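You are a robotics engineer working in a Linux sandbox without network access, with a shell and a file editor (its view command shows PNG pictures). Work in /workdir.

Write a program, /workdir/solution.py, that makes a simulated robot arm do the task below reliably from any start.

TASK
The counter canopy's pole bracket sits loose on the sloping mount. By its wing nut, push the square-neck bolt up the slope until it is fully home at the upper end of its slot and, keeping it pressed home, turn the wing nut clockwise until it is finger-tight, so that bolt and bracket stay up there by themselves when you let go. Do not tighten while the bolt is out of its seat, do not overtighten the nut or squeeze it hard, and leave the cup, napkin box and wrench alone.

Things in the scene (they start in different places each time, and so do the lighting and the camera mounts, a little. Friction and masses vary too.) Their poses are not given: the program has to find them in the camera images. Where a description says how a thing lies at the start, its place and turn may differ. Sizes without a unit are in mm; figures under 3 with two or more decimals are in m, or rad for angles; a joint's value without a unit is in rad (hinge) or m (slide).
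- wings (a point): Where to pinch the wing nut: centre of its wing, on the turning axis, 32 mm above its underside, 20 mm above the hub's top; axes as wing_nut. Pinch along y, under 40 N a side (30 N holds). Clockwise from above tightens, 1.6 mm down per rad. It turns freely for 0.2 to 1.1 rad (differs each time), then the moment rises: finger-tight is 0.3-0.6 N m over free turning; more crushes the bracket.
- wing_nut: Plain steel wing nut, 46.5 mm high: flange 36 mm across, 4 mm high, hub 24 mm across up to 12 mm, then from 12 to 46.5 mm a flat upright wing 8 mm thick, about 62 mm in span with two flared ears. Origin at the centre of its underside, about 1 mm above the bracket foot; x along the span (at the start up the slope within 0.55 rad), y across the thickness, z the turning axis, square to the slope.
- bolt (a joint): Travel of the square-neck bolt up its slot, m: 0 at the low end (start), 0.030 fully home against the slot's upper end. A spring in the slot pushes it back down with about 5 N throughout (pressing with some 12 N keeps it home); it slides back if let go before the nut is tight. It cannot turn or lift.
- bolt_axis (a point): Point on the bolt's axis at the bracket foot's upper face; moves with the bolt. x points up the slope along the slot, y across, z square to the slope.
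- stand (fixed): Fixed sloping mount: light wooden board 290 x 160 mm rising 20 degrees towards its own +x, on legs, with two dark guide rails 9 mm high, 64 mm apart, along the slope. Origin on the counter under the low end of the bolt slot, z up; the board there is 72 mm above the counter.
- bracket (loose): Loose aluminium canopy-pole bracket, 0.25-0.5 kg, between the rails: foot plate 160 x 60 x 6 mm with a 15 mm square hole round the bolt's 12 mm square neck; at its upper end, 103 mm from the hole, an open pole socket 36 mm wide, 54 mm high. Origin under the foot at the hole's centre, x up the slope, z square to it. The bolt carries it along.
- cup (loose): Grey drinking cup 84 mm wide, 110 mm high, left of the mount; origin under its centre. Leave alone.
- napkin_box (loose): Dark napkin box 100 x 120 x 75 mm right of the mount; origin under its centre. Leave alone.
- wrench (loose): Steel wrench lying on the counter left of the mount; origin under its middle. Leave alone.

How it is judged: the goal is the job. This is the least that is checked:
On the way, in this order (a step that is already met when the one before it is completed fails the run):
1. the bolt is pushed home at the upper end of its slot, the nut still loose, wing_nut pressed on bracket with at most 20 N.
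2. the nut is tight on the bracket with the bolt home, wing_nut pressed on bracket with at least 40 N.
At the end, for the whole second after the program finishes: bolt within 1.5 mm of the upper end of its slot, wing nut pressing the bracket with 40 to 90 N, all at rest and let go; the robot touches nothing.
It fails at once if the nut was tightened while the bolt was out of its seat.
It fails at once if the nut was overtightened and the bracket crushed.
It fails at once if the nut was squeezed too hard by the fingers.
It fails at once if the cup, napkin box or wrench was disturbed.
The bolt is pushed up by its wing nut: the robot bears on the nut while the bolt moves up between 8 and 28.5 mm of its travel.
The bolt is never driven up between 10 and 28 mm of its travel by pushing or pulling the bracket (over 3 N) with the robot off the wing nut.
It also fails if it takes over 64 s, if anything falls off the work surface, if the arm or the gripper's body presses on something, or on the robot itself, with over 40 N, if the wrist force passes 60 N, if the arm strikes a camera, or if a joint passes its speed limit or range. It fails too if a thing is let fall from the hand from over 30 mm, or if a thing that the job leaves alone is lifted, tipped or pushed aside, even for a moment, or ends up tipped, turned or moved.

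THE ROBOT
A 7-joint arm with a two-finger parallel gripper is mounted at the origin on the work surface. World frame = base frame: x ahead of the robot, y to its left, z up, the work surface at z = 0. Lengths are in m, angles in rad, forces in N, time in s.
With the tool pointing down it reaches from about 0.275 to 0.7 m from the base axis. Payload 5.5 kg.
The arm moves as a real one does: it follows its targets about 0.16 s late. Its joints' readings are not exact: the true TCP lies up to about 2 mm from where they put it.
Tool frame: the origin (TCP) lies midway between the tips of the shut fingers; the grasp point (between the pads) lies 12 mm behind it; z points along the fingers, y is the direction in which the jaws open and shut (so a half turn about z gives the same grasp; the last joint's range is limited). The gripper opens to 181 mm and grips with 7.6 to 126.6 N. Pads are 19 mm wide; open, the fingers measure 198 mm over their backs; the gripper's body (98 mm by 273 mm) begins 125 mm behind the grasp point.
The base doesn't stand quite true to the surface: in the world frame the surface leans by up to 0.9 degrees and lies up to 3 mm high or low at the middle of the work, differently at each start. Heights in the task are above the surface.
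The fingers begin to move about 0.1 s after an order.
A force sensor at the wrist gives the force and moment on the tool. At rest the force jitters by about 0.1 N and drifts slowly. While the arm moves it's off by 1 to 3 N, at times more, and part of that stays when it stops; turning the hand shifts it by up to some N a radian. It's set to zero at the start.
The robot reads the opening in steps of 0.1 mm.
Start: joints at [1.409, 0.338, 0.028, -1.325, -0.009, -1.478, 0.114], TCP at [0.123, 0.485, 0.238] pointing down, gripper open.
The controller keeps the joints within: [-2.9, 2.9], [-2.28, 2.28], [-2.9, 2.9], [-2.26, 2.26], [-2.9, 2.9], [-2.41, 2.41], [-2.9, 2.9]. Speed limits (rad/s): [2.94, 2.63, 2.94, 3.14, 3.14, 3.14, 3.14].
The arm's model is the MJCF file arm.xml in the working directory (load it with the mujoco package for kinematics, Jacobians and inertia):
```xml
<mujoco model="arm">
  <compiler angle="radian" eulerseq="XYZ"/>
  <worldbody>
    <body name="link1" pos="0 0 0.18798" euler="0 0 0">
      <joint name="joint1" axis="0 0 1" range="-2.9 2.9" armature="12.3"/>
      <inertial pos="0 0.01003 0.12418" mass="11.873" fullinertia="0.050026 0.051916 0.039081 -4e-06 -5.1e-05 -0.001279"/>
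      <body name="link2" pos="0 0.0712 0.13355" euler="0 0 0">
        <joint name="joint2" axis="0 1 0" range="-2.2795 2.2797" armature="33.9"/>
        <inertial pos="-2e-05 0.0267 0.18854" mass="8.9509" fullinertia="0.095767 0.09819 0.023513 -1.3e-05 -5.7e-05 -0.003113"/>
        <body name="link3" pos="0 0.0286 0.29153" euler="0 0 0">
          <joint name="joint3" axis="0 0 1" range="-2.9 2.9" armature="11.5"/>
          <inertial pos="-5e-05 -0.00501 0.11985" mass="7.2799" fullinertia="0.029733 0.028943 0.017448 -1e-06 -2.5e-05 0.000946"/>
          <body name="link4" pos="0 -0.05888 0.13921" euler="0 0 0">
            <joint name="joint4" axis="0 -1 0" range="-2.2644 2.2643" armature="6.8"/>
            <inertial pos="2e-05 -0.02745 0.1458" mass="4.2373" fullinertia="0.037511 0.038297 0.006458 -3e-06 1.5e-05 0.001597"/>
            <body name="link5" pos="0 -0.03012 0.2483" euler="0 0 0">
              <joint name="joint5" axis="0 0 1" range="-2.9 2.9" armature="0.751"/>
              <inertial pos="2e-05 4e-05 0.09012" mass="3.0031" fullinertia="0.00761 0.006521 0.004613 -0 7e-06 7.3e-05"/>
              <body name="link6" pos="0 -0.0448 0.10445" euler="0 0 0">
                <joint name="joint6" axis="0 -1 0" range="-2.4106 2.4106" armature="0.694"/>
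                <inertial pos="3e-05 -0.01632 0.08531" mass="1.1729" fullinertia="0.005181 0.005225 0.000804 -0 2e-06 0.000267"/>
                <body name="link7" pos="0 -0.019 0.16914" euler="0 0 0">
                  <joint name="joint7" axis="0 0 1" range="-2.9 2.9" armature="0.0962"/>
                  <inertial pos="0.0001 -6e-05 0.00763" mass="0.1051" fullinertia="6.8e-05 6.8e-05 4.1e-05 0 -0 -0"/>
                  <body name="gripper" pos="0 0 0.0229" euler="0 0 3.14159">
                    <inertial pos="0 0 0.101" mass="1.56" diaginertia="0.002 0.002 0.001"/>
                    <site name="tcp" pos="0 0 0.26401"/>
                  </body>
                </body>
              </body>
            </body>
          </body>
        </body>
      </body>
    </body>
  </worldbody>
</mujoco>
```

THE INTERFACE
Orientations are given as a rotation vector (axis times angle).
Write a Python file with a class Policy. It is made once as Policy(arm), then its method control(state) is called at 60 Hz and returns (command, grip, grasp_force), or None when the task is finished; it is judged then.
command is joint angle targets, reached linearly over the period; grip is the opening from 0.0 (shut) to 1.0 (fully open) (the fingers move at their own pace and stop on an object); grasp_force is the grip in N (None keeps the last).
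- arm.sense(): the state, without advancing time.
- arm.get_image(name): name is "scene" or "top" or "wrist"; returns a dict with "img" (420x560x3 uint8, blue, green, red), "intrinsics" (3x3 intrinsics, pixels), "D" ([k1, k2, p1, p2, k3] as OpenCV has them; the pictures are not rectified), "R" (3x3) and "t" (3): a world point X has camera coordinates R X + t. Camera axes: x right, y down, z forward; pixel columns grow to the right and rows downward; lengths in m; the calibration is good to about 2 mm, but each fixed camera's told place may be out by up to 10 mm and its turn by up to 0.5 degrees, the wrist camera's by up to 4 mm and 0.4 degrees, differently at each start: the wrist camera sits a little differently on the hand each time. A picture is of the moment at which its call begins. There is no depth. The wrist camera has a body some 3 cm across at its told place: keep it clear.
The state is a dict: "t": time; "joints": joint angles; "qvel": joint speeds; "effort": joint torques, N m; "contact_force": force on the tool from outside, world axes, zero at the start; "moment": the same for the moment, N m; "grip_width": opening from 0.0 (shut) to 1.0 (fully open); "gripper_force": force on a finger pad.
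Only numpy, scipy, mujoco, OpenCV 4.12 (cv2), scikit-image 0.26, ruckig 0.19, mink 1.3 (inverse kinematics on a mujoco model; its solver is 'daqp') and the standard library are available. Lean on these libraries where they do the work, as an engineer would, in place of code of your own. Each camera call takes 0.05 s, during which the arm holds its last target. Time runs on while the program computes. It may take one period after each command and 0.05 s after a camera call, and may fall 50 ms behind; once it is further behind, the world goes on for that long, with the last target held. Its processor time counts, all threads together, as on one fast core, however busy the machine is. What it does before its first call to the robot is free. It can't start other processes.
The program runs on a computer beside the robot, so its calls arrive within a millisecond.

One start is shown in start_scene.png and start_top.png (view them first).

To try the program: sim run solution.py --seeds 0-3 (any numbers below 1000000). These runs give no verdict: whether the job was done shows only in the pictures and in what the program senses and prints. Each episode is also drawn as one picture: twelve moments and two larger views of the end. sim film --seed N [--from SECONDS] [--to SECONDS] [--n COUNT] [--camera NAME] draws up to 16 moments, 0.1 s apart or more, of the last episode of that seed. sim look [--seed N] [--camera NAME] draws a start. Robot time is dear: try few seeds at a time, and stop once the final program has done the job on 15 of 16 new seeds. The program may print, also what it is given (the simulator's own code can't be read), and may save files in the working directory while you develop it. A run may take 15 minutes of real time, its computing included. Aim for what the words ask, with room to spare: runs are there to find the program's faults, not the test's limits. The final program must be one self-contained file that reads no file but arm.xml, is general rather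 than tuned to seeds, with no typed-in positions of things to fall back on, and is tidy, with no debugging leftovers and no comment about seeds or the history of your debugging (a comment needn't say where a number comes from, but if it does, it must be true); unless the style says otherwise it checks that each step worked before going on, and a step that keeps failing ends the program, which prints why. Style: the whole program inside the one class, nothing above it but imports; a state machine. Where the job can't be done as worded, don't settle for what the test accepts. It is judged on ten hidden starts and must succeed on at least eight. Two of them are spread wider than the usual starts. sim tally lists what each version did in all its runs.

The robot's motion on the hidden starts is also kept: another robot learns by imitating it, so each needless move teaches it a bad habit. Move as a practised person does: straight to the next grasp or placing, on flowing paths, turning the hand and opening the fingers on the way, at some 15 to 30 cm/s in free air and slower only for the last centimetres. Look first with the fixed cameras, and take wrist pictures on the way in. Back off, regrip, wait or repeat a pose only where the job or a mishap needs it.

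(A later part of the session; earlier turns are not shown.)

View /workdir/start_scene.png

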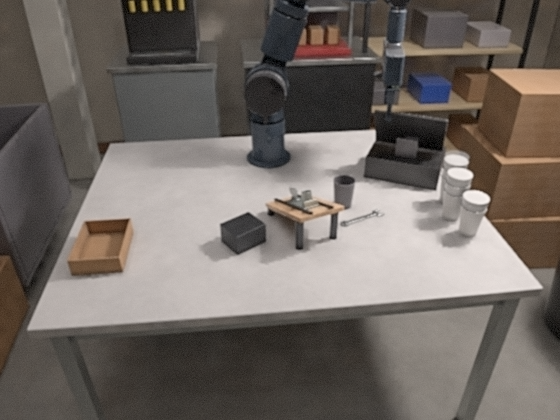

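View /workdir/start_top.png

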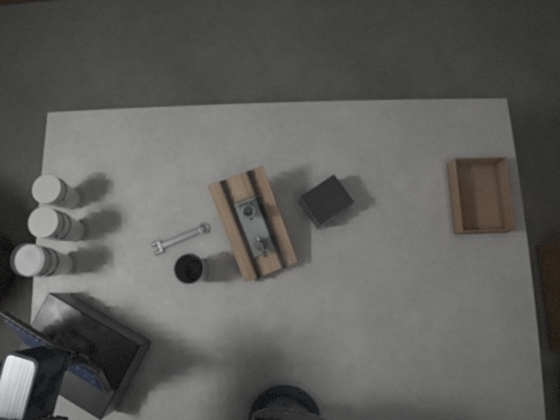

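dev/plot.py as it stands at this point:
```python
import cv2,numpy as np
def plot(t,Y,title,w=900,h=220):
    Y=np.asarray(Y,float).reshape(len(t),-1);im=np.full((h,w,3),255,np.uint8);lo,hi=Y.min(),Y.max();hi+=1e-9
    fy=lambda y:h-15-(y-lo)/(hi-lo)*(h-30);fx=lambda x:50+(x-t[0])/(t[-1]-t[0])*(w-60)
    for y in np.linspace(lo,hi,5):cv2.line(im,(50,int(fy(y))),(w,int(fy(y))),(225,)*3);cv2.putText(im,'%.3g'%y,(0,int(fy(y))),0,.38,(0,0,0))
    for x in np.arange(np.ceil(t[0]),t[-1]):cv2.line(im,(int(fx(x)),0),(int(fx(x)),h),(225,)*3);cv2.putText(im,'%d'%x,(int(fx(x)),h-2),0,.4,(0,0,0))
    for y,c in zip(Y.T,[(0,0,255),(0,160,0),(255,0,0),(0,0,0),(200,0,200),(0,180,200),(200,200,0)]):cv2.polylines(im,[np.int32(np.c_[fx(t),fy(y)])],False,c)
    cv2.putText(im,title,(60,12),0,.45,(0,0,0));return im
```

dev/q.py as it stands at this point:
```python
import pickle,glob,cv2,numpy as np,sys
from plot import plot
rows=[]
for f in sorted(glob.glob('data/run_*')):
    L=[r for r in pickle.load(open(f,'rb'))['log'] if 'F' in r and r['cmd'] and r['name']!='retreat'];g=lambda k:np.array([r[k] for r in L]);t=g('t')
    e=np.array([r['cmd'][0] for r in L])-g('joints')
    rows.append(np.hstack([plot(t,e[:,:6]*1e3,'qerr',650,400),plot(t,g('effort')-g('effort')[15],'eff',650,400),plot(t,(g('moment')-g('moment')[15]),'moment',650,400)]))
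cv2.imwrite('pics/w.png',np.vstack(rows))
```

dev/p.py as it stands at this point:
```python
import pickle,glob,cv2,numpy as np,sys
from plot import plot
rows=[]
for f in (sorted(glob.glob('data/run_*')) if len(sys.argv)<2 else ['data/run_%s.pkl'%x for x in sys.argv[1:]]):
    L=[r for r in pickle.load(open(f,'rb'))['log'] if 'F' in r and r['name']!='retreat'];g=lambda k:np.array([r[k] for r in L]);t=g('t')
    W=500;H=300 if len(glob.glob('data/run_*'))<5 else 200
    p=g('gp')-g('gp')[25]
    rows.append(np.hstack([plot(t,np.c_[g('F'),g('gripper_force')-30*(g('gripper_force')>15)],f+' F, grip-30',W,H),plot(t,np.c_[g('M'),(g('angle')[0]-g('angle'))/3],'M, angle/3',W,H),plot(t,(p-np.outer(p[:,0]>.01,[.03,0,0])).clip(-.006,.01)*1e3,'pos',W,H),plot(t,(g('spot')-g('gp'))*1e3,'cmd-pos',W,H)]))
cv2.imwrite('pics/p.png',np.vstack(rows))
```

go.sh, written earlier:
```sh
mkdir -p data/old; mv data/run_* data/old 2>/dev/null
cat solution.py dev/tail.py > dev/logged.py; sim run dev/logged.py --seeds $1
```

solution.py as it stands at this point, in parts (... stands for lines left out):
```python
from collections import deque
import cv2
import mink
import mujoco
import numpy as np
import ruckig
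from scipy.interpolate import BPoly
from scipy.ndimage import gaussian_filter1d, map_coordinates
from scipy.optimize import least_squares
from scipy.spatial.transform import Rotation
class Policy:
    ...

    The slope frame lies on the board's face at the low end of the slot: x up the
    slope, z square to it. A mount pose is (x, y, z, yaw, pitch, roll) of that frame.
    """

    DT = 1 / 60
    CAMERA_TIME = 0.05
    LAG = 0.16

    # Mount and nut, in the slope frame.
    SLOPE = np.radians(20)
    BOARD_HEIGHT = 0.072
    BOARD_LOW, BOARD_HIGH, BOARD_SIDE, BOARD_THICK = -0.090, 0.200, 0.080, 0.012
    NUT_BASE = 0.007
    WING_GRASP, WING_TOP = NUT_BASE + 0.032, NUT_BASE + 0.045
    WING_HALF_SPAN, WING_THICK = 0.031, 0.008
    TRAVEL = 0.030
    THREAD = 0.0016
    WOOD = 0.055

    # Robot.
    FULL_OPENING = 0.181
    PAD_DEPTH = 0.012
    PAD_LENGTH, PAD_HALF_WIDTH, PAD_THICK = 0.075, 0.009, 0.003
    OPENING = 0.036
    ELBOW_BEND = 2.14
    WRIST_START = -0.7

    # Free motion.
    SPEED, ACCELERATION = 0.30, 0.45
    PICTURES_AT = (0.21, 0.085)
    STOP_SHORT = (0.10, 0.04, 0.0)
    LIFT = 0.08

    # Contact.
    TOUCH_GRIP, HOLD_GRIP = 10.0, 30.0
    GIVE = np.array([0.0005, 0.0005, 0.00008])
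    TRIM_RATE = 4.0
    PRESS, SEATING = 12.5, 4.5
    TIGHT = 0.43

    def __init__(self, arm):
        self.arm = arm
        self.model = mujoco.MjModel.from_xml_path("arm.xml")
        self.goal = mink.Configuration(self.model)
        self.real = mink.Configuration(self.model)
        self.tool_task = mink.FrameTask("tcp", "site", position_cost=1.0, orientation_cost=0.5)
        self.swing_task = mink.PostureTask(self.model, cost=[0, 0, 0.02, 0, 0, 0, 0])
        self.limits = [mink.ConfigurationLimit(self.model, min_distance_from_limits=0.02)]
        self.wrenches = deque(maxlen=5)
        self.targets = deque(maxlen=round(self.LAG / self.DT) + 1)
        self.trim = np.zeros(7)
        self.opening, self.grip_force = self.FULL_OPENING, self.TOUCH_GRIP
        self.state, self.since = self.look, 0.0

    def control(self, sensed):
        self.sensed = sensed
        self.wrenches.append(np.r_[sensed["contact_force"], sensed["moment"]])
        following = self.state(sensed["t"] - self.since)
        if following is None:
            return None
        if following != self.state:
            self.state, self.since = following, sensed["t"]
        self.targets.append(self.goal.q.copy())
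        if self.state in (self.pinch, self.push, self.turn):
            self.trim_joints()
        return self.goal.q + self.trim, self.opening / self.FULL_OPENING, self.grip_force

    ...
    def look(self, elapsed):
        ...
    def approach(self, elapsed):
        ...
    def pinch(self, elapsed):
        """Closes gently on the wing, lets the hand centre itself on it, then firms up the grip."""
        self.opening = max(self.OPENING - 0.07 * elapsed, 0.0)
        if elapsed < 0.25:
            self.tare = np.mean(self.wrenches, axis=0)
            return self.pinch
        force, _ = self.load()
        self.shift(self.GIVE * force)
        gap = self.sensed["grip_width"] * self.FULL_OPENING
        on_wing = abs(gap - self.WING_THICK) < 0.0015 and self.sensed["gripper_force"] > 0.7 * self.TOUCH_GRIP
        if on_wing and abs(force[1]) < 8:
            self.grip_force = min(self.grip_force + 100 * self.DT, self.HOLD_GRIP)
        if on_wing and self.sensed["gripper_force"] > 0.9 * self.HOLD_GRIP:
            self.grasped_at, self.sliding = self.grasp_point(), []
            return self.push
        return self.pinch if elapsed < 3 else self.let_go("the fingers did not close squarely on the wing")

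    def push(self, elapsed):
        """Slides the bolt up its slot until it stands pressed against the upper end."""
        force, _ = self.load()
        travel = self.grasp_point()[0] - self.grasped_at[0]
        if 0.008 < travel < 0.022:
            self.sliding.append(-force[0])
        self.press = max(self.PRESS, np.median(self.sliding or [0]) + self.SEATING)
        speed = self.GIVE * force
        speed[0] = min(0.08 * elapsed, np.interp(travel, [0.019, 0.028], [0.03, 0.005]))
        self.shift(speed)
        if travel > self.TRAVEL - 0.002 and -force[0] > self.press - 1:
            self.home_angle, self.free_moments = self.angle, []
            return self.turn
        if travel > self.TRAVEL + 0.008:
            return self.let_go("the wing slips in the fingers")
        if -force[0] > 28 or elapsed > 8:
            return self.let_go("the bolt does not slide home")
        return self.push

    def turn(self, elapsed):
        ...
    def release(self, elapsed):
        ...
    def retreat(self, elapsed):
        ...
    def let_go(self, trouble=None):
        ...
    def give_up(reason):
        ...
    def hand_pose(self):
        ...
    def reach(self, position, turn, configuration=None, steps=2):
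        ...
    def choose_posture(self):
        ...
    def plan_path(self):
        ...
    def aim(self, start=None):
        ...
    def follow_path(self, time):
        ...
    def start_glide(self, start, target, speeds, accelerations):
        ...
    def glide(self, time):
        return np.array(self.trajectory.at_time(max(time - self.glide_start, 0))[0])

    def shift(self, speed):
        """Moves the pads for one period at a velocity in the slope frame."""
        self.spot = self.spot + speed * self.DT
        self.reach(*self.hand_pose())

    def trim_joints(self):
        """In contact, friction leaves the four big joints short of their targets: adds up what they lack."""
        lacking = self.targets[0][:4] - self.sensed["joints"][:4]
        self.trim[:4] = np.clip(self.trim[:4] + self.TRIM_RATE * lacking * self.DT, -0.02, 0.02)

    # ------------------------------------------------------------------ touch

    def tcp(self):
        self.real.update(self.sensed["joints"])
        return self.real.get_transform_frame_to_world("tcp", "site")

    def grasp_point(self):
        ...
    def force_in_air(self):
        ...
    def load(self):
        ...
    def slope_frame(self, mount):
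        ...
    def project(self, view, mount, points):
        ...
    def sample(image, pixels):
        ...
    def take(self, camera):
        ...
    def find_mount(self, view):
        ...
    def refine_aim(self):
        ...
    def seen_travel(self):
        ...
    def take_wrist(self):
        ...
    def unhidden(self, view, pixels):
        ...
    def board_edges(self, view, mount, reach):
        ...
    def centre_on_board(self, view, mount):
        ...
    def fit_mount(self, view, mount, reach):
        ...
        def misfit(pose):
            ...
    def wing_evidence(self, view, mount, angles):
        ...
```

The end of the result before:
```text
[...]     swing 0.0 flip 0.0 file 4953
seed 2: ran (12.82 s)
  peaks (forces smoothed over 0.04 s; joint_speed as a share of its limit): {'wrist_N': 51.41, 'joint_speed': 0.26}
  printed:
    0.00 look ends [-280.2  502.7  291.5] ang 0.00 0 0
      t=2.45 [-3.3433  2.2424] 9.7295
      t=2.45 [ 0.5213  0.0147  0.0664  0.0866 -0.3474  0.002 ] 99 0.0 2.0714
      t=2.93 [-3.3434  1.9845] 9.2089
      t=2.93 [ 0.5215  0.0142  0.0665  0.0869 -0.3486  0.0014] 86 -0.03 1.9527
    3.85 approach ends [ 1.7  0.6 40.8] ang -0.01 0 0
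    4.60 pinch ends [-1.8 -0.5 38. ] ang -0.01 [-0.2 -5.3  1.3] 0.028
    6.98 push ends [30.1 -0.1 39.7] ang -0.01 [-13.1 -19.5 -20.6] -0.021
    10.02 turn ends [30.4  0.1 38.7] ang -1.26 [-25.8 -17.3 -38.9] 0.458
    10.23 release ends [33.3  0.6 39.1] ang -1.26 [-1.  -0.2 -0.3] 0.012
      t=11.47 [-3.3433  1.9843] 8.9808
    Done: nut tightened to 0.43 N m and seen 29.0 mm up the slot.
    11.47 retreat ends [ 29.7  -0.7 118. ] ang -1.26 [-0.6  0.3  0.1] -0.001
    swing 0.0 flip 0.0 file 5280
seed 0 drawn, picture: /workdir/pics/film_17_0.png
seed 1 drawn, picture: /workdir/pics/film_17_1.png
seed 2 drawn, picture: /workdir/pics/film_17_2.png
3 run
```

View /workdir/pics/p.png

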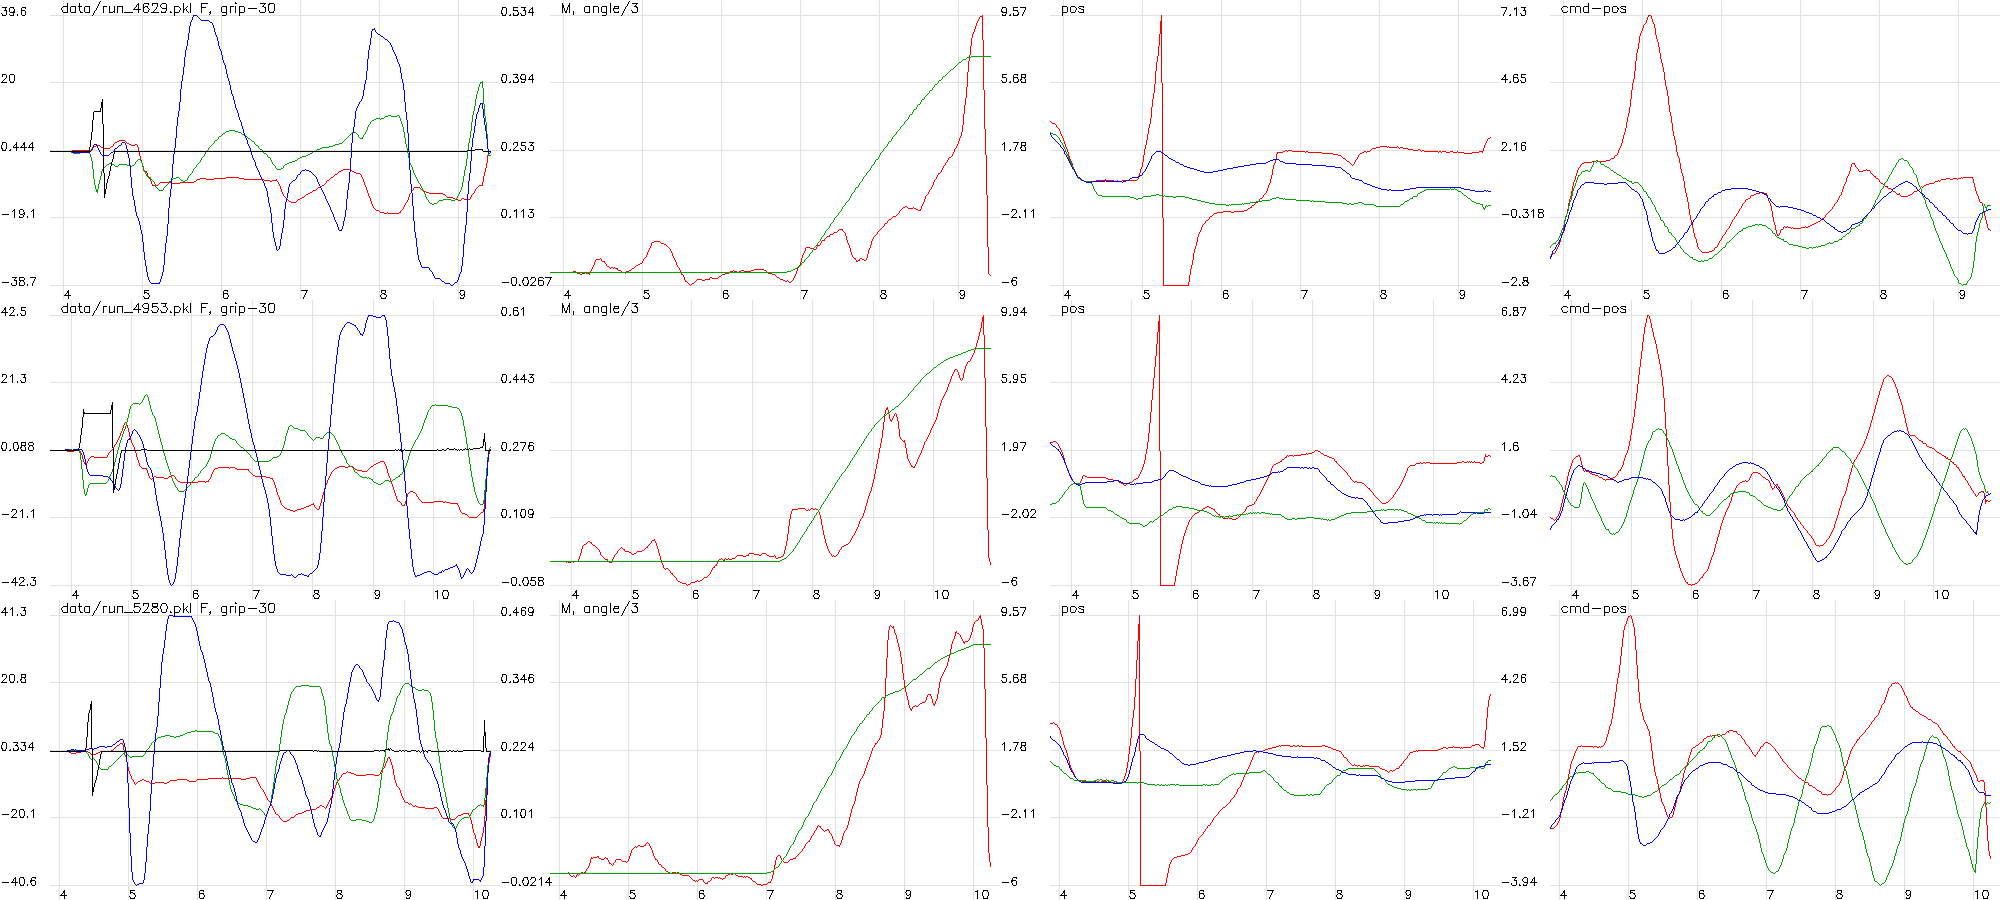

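```bash
cd /workdir; cat > dev/q.py <<'E'
import pickle,glob,cv2,numpy as np,sys,mujoco
from plot import plot
m=mujoco.MjModel.from_xml_path('arm.xml');D=mujoco.MjData(m)
rows=[]
for f in sys.argv[1:]:
    L=[r for r in pickle.load(open(f,'rb'))['log'] if r['cmd']];g=lambda k:np.array([r[k] for r in L]);t=g('t')
    cmd=np.array([r['cmd'][0] for r in L]);e=np.array([np.interp(t-.16,t,c) for c in cmd.T]).T-g('joints')
    fr=[]
    for r in L:
        D.qpos[:]=r['joints'];mujoco.mj_forward(m,D);J=np.zeros((3,7));Jr=np.zeros((3,7));mujoco.mj_jacSite(m,D,J,Jr,0)
        fr.append(r['effort']-D.qfrc_bias+J.T@r['contact_force'])
    fr=np.array(fr)
    rows.append(np.hstack([plot(t,e[:,:6].clip(-.015,.015)*1e3,'qerr',650,400),plot(t,fr[:,:6].clip(-40,40),'friction',650,400),plot(t,g('qvel')[:,:6].clip(-.1,.1),'qv',650,400)]))
cv2.imwrite('pics/w.png',np.vstack(rows))
E
python dev/q.py data/old/run_* data/run_5280.pkl
```

View /workdir/pics/w.png

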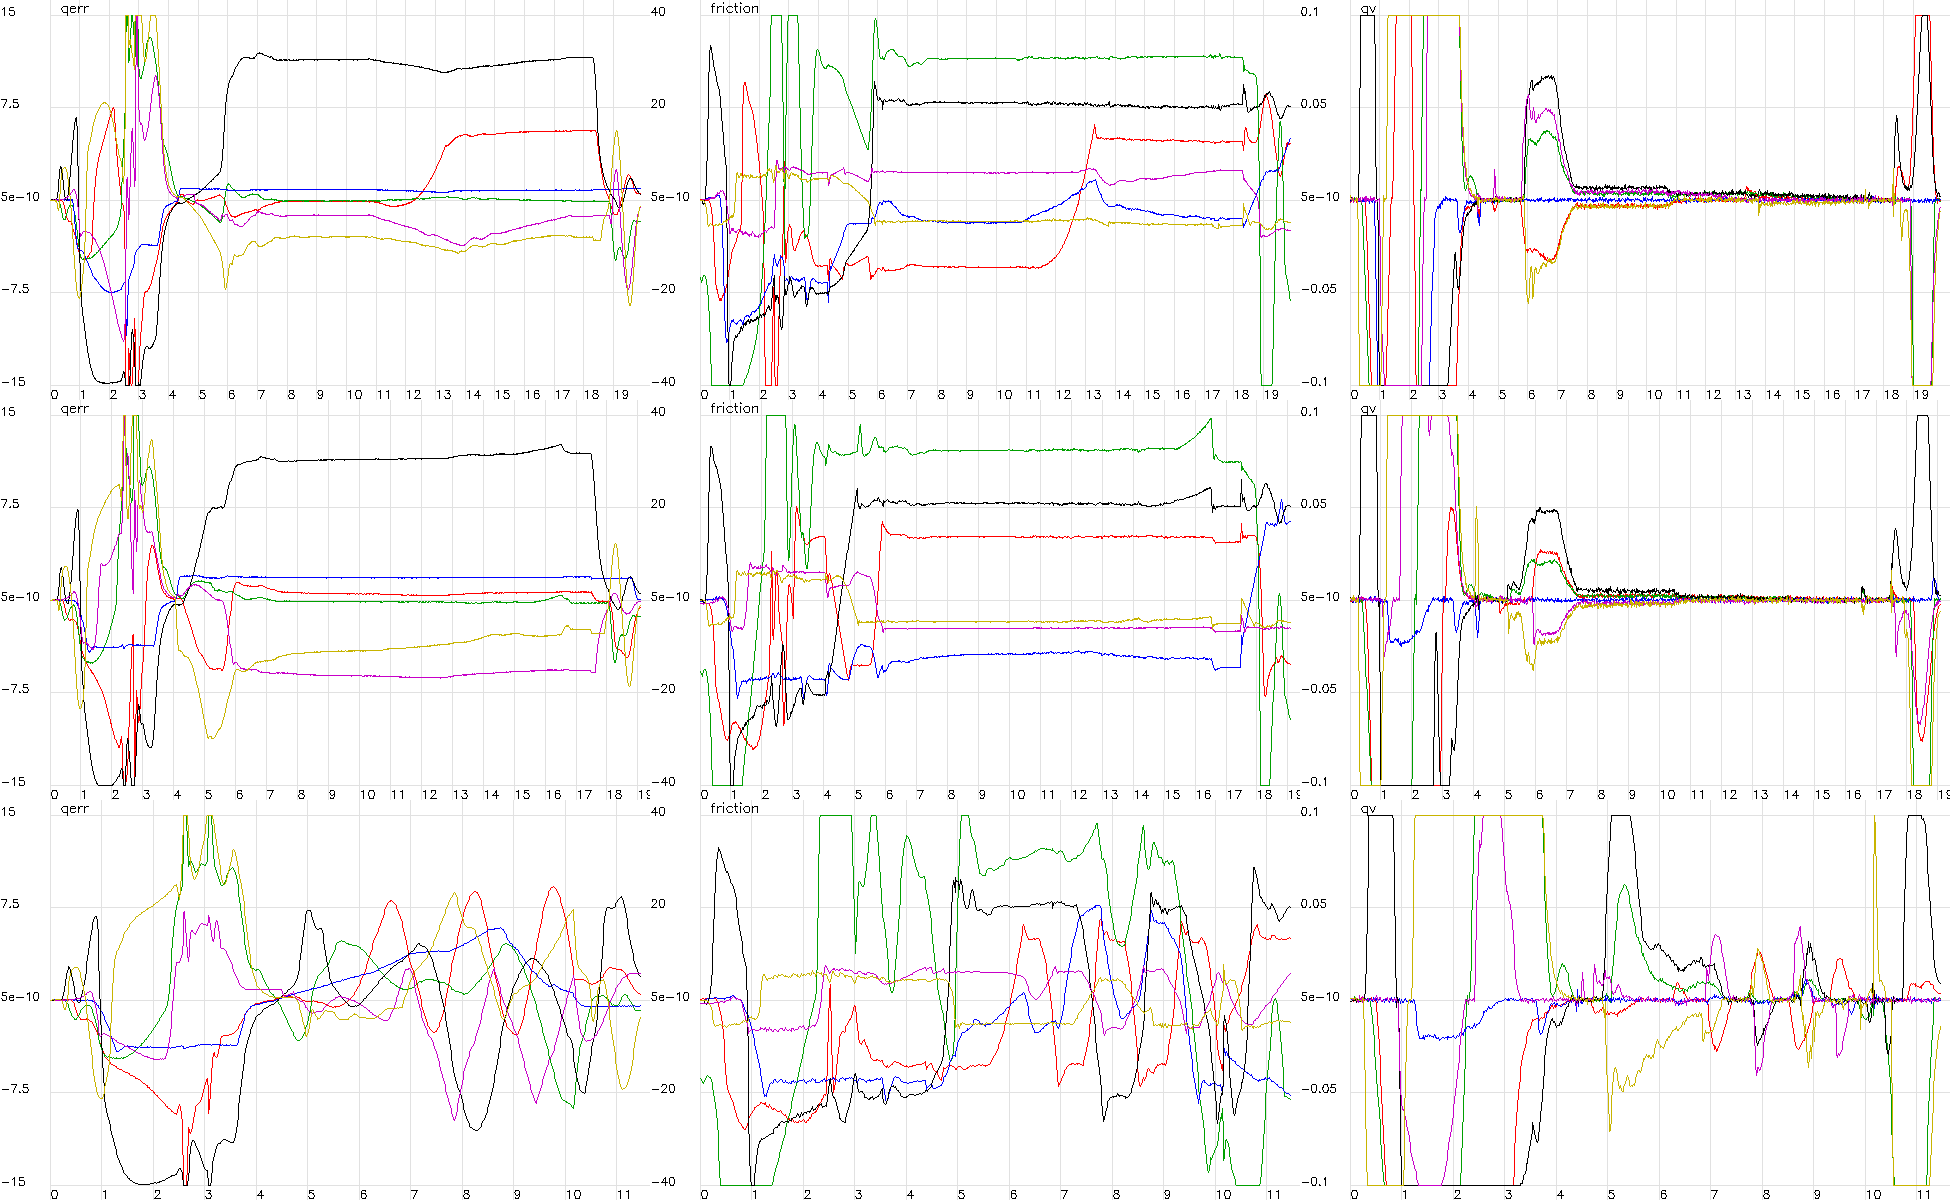

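```bash
cd /workdir; cat > dev/k.py <<'E'
import pickle,glob,numpy as np,sys,mujoco
np.set_printoptions(precision=1,suppress=True,linewidth=160)
m=mujoco.MjModel.from_xml_path('arm.xml');D=mujoco.MjData(m)
for f in glob.glob('data/old/run_*')+glob.glob('data/run_*'):
    L=[r for r in pickle.load(open(f,'rb'))['log'] if r['cmd']];g=lambda k:np.array([r[k] for r in L]);t=g('t')
    cmd=np.array([r['cmd'][0] for r in L]);e=np.array([np.interp(t-.15,t,c) for c in cmd.T]).T-g('joints')
    u=[];fr=[]
    for r in L:
        D.qpos[:]=r['joints'];mujoco.mj_forward(m,D);J=np.zeros((3,7));Jr=np.zeros((3,7));mujoco.mj_jacSite(m,D,J,Jr,0)
        u.append(r['effort']-D.qfrc_bias);fr.append(u[-1]+J.T@r['contact_force'])
    u=np.array(u);fr=np.array(fr);k=np.isin(g('name'),['push','turn']);v=g('qvel')
    print(f,'kp',np.array([np.polyfit(e[k,j],u[k,j],1)[0] for j in range(6)]),'r',np.array([np.corrcoef(e[k,j],u[k,j])[0,1]*100 for j in range(6)]),'f',np.array([np.median(abs(fr[k&(abs(v[:,j])>.006),j])) for j in range(6)]))
E
python dev/k.py 2>/dev/null
```

```text
data/old/run_4953.pkl kp [3788.1 5904.3   94.3 3484.6 1588.4 1221.8] r [96.3 87.5 44.  94.  99.5 99.7] f [14.1 32.9  nan 21.   6.2  4.7]
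data/old/run_4629.pkl kp [4505.2 4977.7    5.3 3256.8 1394.7 1154.4] r [99.7 73.7  7.6 96.  95.  95.3] f [14.9 30.9  nan 21.1  6.   4.7]
data/run_4953.pkl kp [4016.4 8661.4 3426.4 2125.3  607.1 1169.7] r [96.2 97.2 94.4 86.1 73.  98.6] f [13.8 32.2 17.5 20.8  6.3  4.8]
data/run_4629.pkl kp [3950.  5384.7 3920.9 1163.2 1469.5  833.8] r [94.5 89.1 99.3 55.  97.  94.8] f [15.  30.8 17.8 20.9  6.   4.8]
data/run_5280.pkl kp [4063.6 7962.5 5017.9 3316.6 1581.4 1204.1] r [95.9 98.  98.4 89.  99.2 97.7] f [14.3 30.9 17.  20.5  6.1  5.1]
```

```bash
cd /workdir; python - <<'E'
s=open('solution.py').read()
a=s.index('    def trim_joints');b=s.index('    # ------------------------------------------------------------------ touch')
s=s[:a]+'''    def joint_play(self):
        """Joint offsets that bring every joint to the verge of moving the hand up the slope against its friction."""
        position, turn = self.hand_pose()
        ahead = mink.Configuration(self.model, self.goal.q)
        self.reach(position + 0.01 * self.slope_frame(self.mount)[0][:, 0], turn, ahead)
        direction = np.clip((ahead.q - self.goal.q) / 0.002, -1, 1)
        data = mujoco.MjData(self.model)
        data.qpos[:] = self.sensed["joints"]
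        mujoco.mj_forward(self.model, data)
        carried = self.sensed["effort"] - data.qfrc_bias
        return 0.85 * (self.JOINT_FRICTION * direction - carried * abs(direction)) / self.JOINT_STIFFNESS

'''+s[b:]
s=s.replace('''        self.targets.append(self.goal.q.copy())
        if self.state in (self.pinch, self.push, self.turn):
            self.trim_joints()
''','').replace('''        self.targets = deque(maxlen=round(self.LAG / self.DT) + 1)
''','').replace("    LAG = 0.16\n","").replace("    TRIM_RATE = 4.0\n","").replace("[0.0005, 0.0005, 0.00008]","[0.0003, 0.0003, 0.00013]")
s=s.replace("    WRIST_START = -0.7\n","""    WRIST_START = -0.7
    JOINT_FRICTION = np.array([14.0, 31.0, 17.0, 20.5, 6.0, 4.7, 0.0])
    JOINT_STIFFNESS = np.array([4500, 9000, 4500, 3800, 1550, 1200, np.inf])
""")
s=s.replace("self.grasped_at, self.sliding = self.grasp_point(), []","self.grasped_at, self.sliding, self.play = self.grasp_point(), [], self.joint_play()")
s=s.replace("        speed = self.GIVE * force\n","        self.trim = self.play * min(elapsed / 0.15, 1.0)\n        speed = self.GIVE * force\n")
open('solution.py','w').write(s)
E
sh dev/go.sh 0-2; python dev/p.py
```

View /workdir/pics/p.png

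```text
seed 0: ran (12.48 s)
  peaks (forces smoothed over 0.04 s; joint_speed as a share of its limit): {'wrist_N': 27.92, 'joint_speed': 0.35}
  printed:
    0.00 look ends [-338.7  447.4  312.7] ang 0.00 0 0
      t=2.42 [-3.9005  2.2293] 9.7384
      t=2.42 [ 0.4554 -0.0284  0.0704 -0.1689 -0.347   0.0011] 99 0.1 1.9694
      t=2.90 [-3.9008  2.2293] 9.583
      t=2.90 [ 0.4572 -0.03    0.0724 -0.1718 -0.3499  0.001 ] 78 0.06 2.1182
    3.82 approach ends [ 1.9  1.5 41. ] ang 0.09 0 0
    4.73 pinch ends [ 0.3 -2.2 39.2] ang 0.09 [ 3.8 -2.5  5.7] 0.024
    6.77 push ends [31.2 -2.4 39. ] ang 0.09 [-12.6   1.1   4.5] 0.009
    9.68 turn ends [30.8 -3.4 37.8] ang -1.26 [-23.5  -4.7  -8.6] 0.451
    9.90 release ends [32.6 -3.1 36.8] ang -1.26 [ 0.4 -0.7  0.1] -0.005
      t=11.13 [-3.9007  2.4872] 6.2318
    Done: nut tightened to 0.44 N m and seen 31.0 mm up the slot.
    11.13 retreat ends [ 29.8  -3.9 116.9] ang -1.26 [-0.4 -1.1 -0.4] -0.006
    swing -0.5 flip 0.0 file 4629
seed 1: ran (11.98 s)
  peaks (forces smoothed over 0.04 s; joint_speed as a share of its limit): {'wrist_N': 22.38, 'joint_speed': 0.33}
  printed:
    0.00 look ends [ 24.3 522.  180.6] ang 0.00 0 0
      t=2.23 [-2.7865 -1.3545] 9.7504
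      t=2.23 [ 0.5045  0.1067  0.0689  0.7171 -0.3427  0.0029] 93 0.18 2.3781
      t=2.72 [-2.7867 -1.3548] 9.7324
      t=2.72 [ 0.5048  0.1047  0.0699  0.716  -0.3441  0.0014] 78 0.13 2.1513
    3.63 approach ends [ 1.  -0.6 40.6] ang 0.15 0 0
    4.38 pinch ends [ 0.3 -0.8 39.1] ang 0.15 [-0.4 -3.8 -1. ] 0.034
    6.32 push ends [30.8 -1.  38.9] ang 0.15 [-13.2  -1.4   1.7] -0.017
    9.18 turn ends [30.2 -2.1 37.5] ang -1.22 [-18.5   1.4  -7.9] 0.49
    9.40 release ends [32.5 -2.9 37.2] ang -1.22 [0.3 0.4 0.7] -0.009
      t=10.63 [-3.0652 -1.3612] 7.8517
    Done: nut tightened to 0.43 N m and seen 31.0 mm up the slot.
    10.63 retreat ends [ 29.4  -2.2 116.8] ang -1.22 [-0.1  0.5  0.1] -0.005
    swing 0.0 flip 0.0 file 4953
seed 2: ran (11.87 s)
  peaks (forces smoothed over 0.04 s; joint_speed as a share of its limit): {'wrist_N': 20.02, 'joint_speed': 0.26}
  printed:
    0.00 look ends [-280.2  502.7  291.5] ang 0.00 0 0
      t=2.45 [-3.3433  2.2424] 9.7295
      t=2.45 [ 0.5213  0.0147  0.0664  0.0866 -0.3474  0.002 ] 99 0.0 2.0714
      t=2.93 [-3.3434  1.9845] 9.2089
      t=2.93 [ 0.5215  0.0142  0.0665  0.0869 -0.3486  0.0014] 86 -0.03 1.9527
    3.85 approach ends [ 1.7  0.6 40.8] ang -0.01 0 0
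    4.60 pinch ends [ 0.1 -0.6 39.2] ang -0.01 [ 2.  -3.6  1.5] 0.033
    6.57 push ends [30.6 -0.6 39.2] ang -0.01 [-12.6   0.4   4.3] 0.016
    9.07 turn ends [30.3 -1.2 38.1] ang -1.19 [-16.8  -0.4   1.3] 0.453
    9.28 release ends [34.2 -1.2 38. ] ang -1.19 [-0.1  0.6 -0.3] -0.0
      t=10.52 [-3.3433  1.9844] 8.7752
    Stopped: the nut is seen 33 mm up the slot, not at its upper end
    10.52 retreat ends [ 29.5  -2.4 117.3] ang -1.19 [-0.6  0.3 -0.2] -0.001
    swing 0.0 flip 0.0 file 5280
seed 0 drawn, picture: /workdir/pics/film_20_0.png
seed 1 drawn, picture: /workdir/pics/film_20_1.png
seed 2 drawn, picture: /workdir/pics/film_20_2.png
3 run
```

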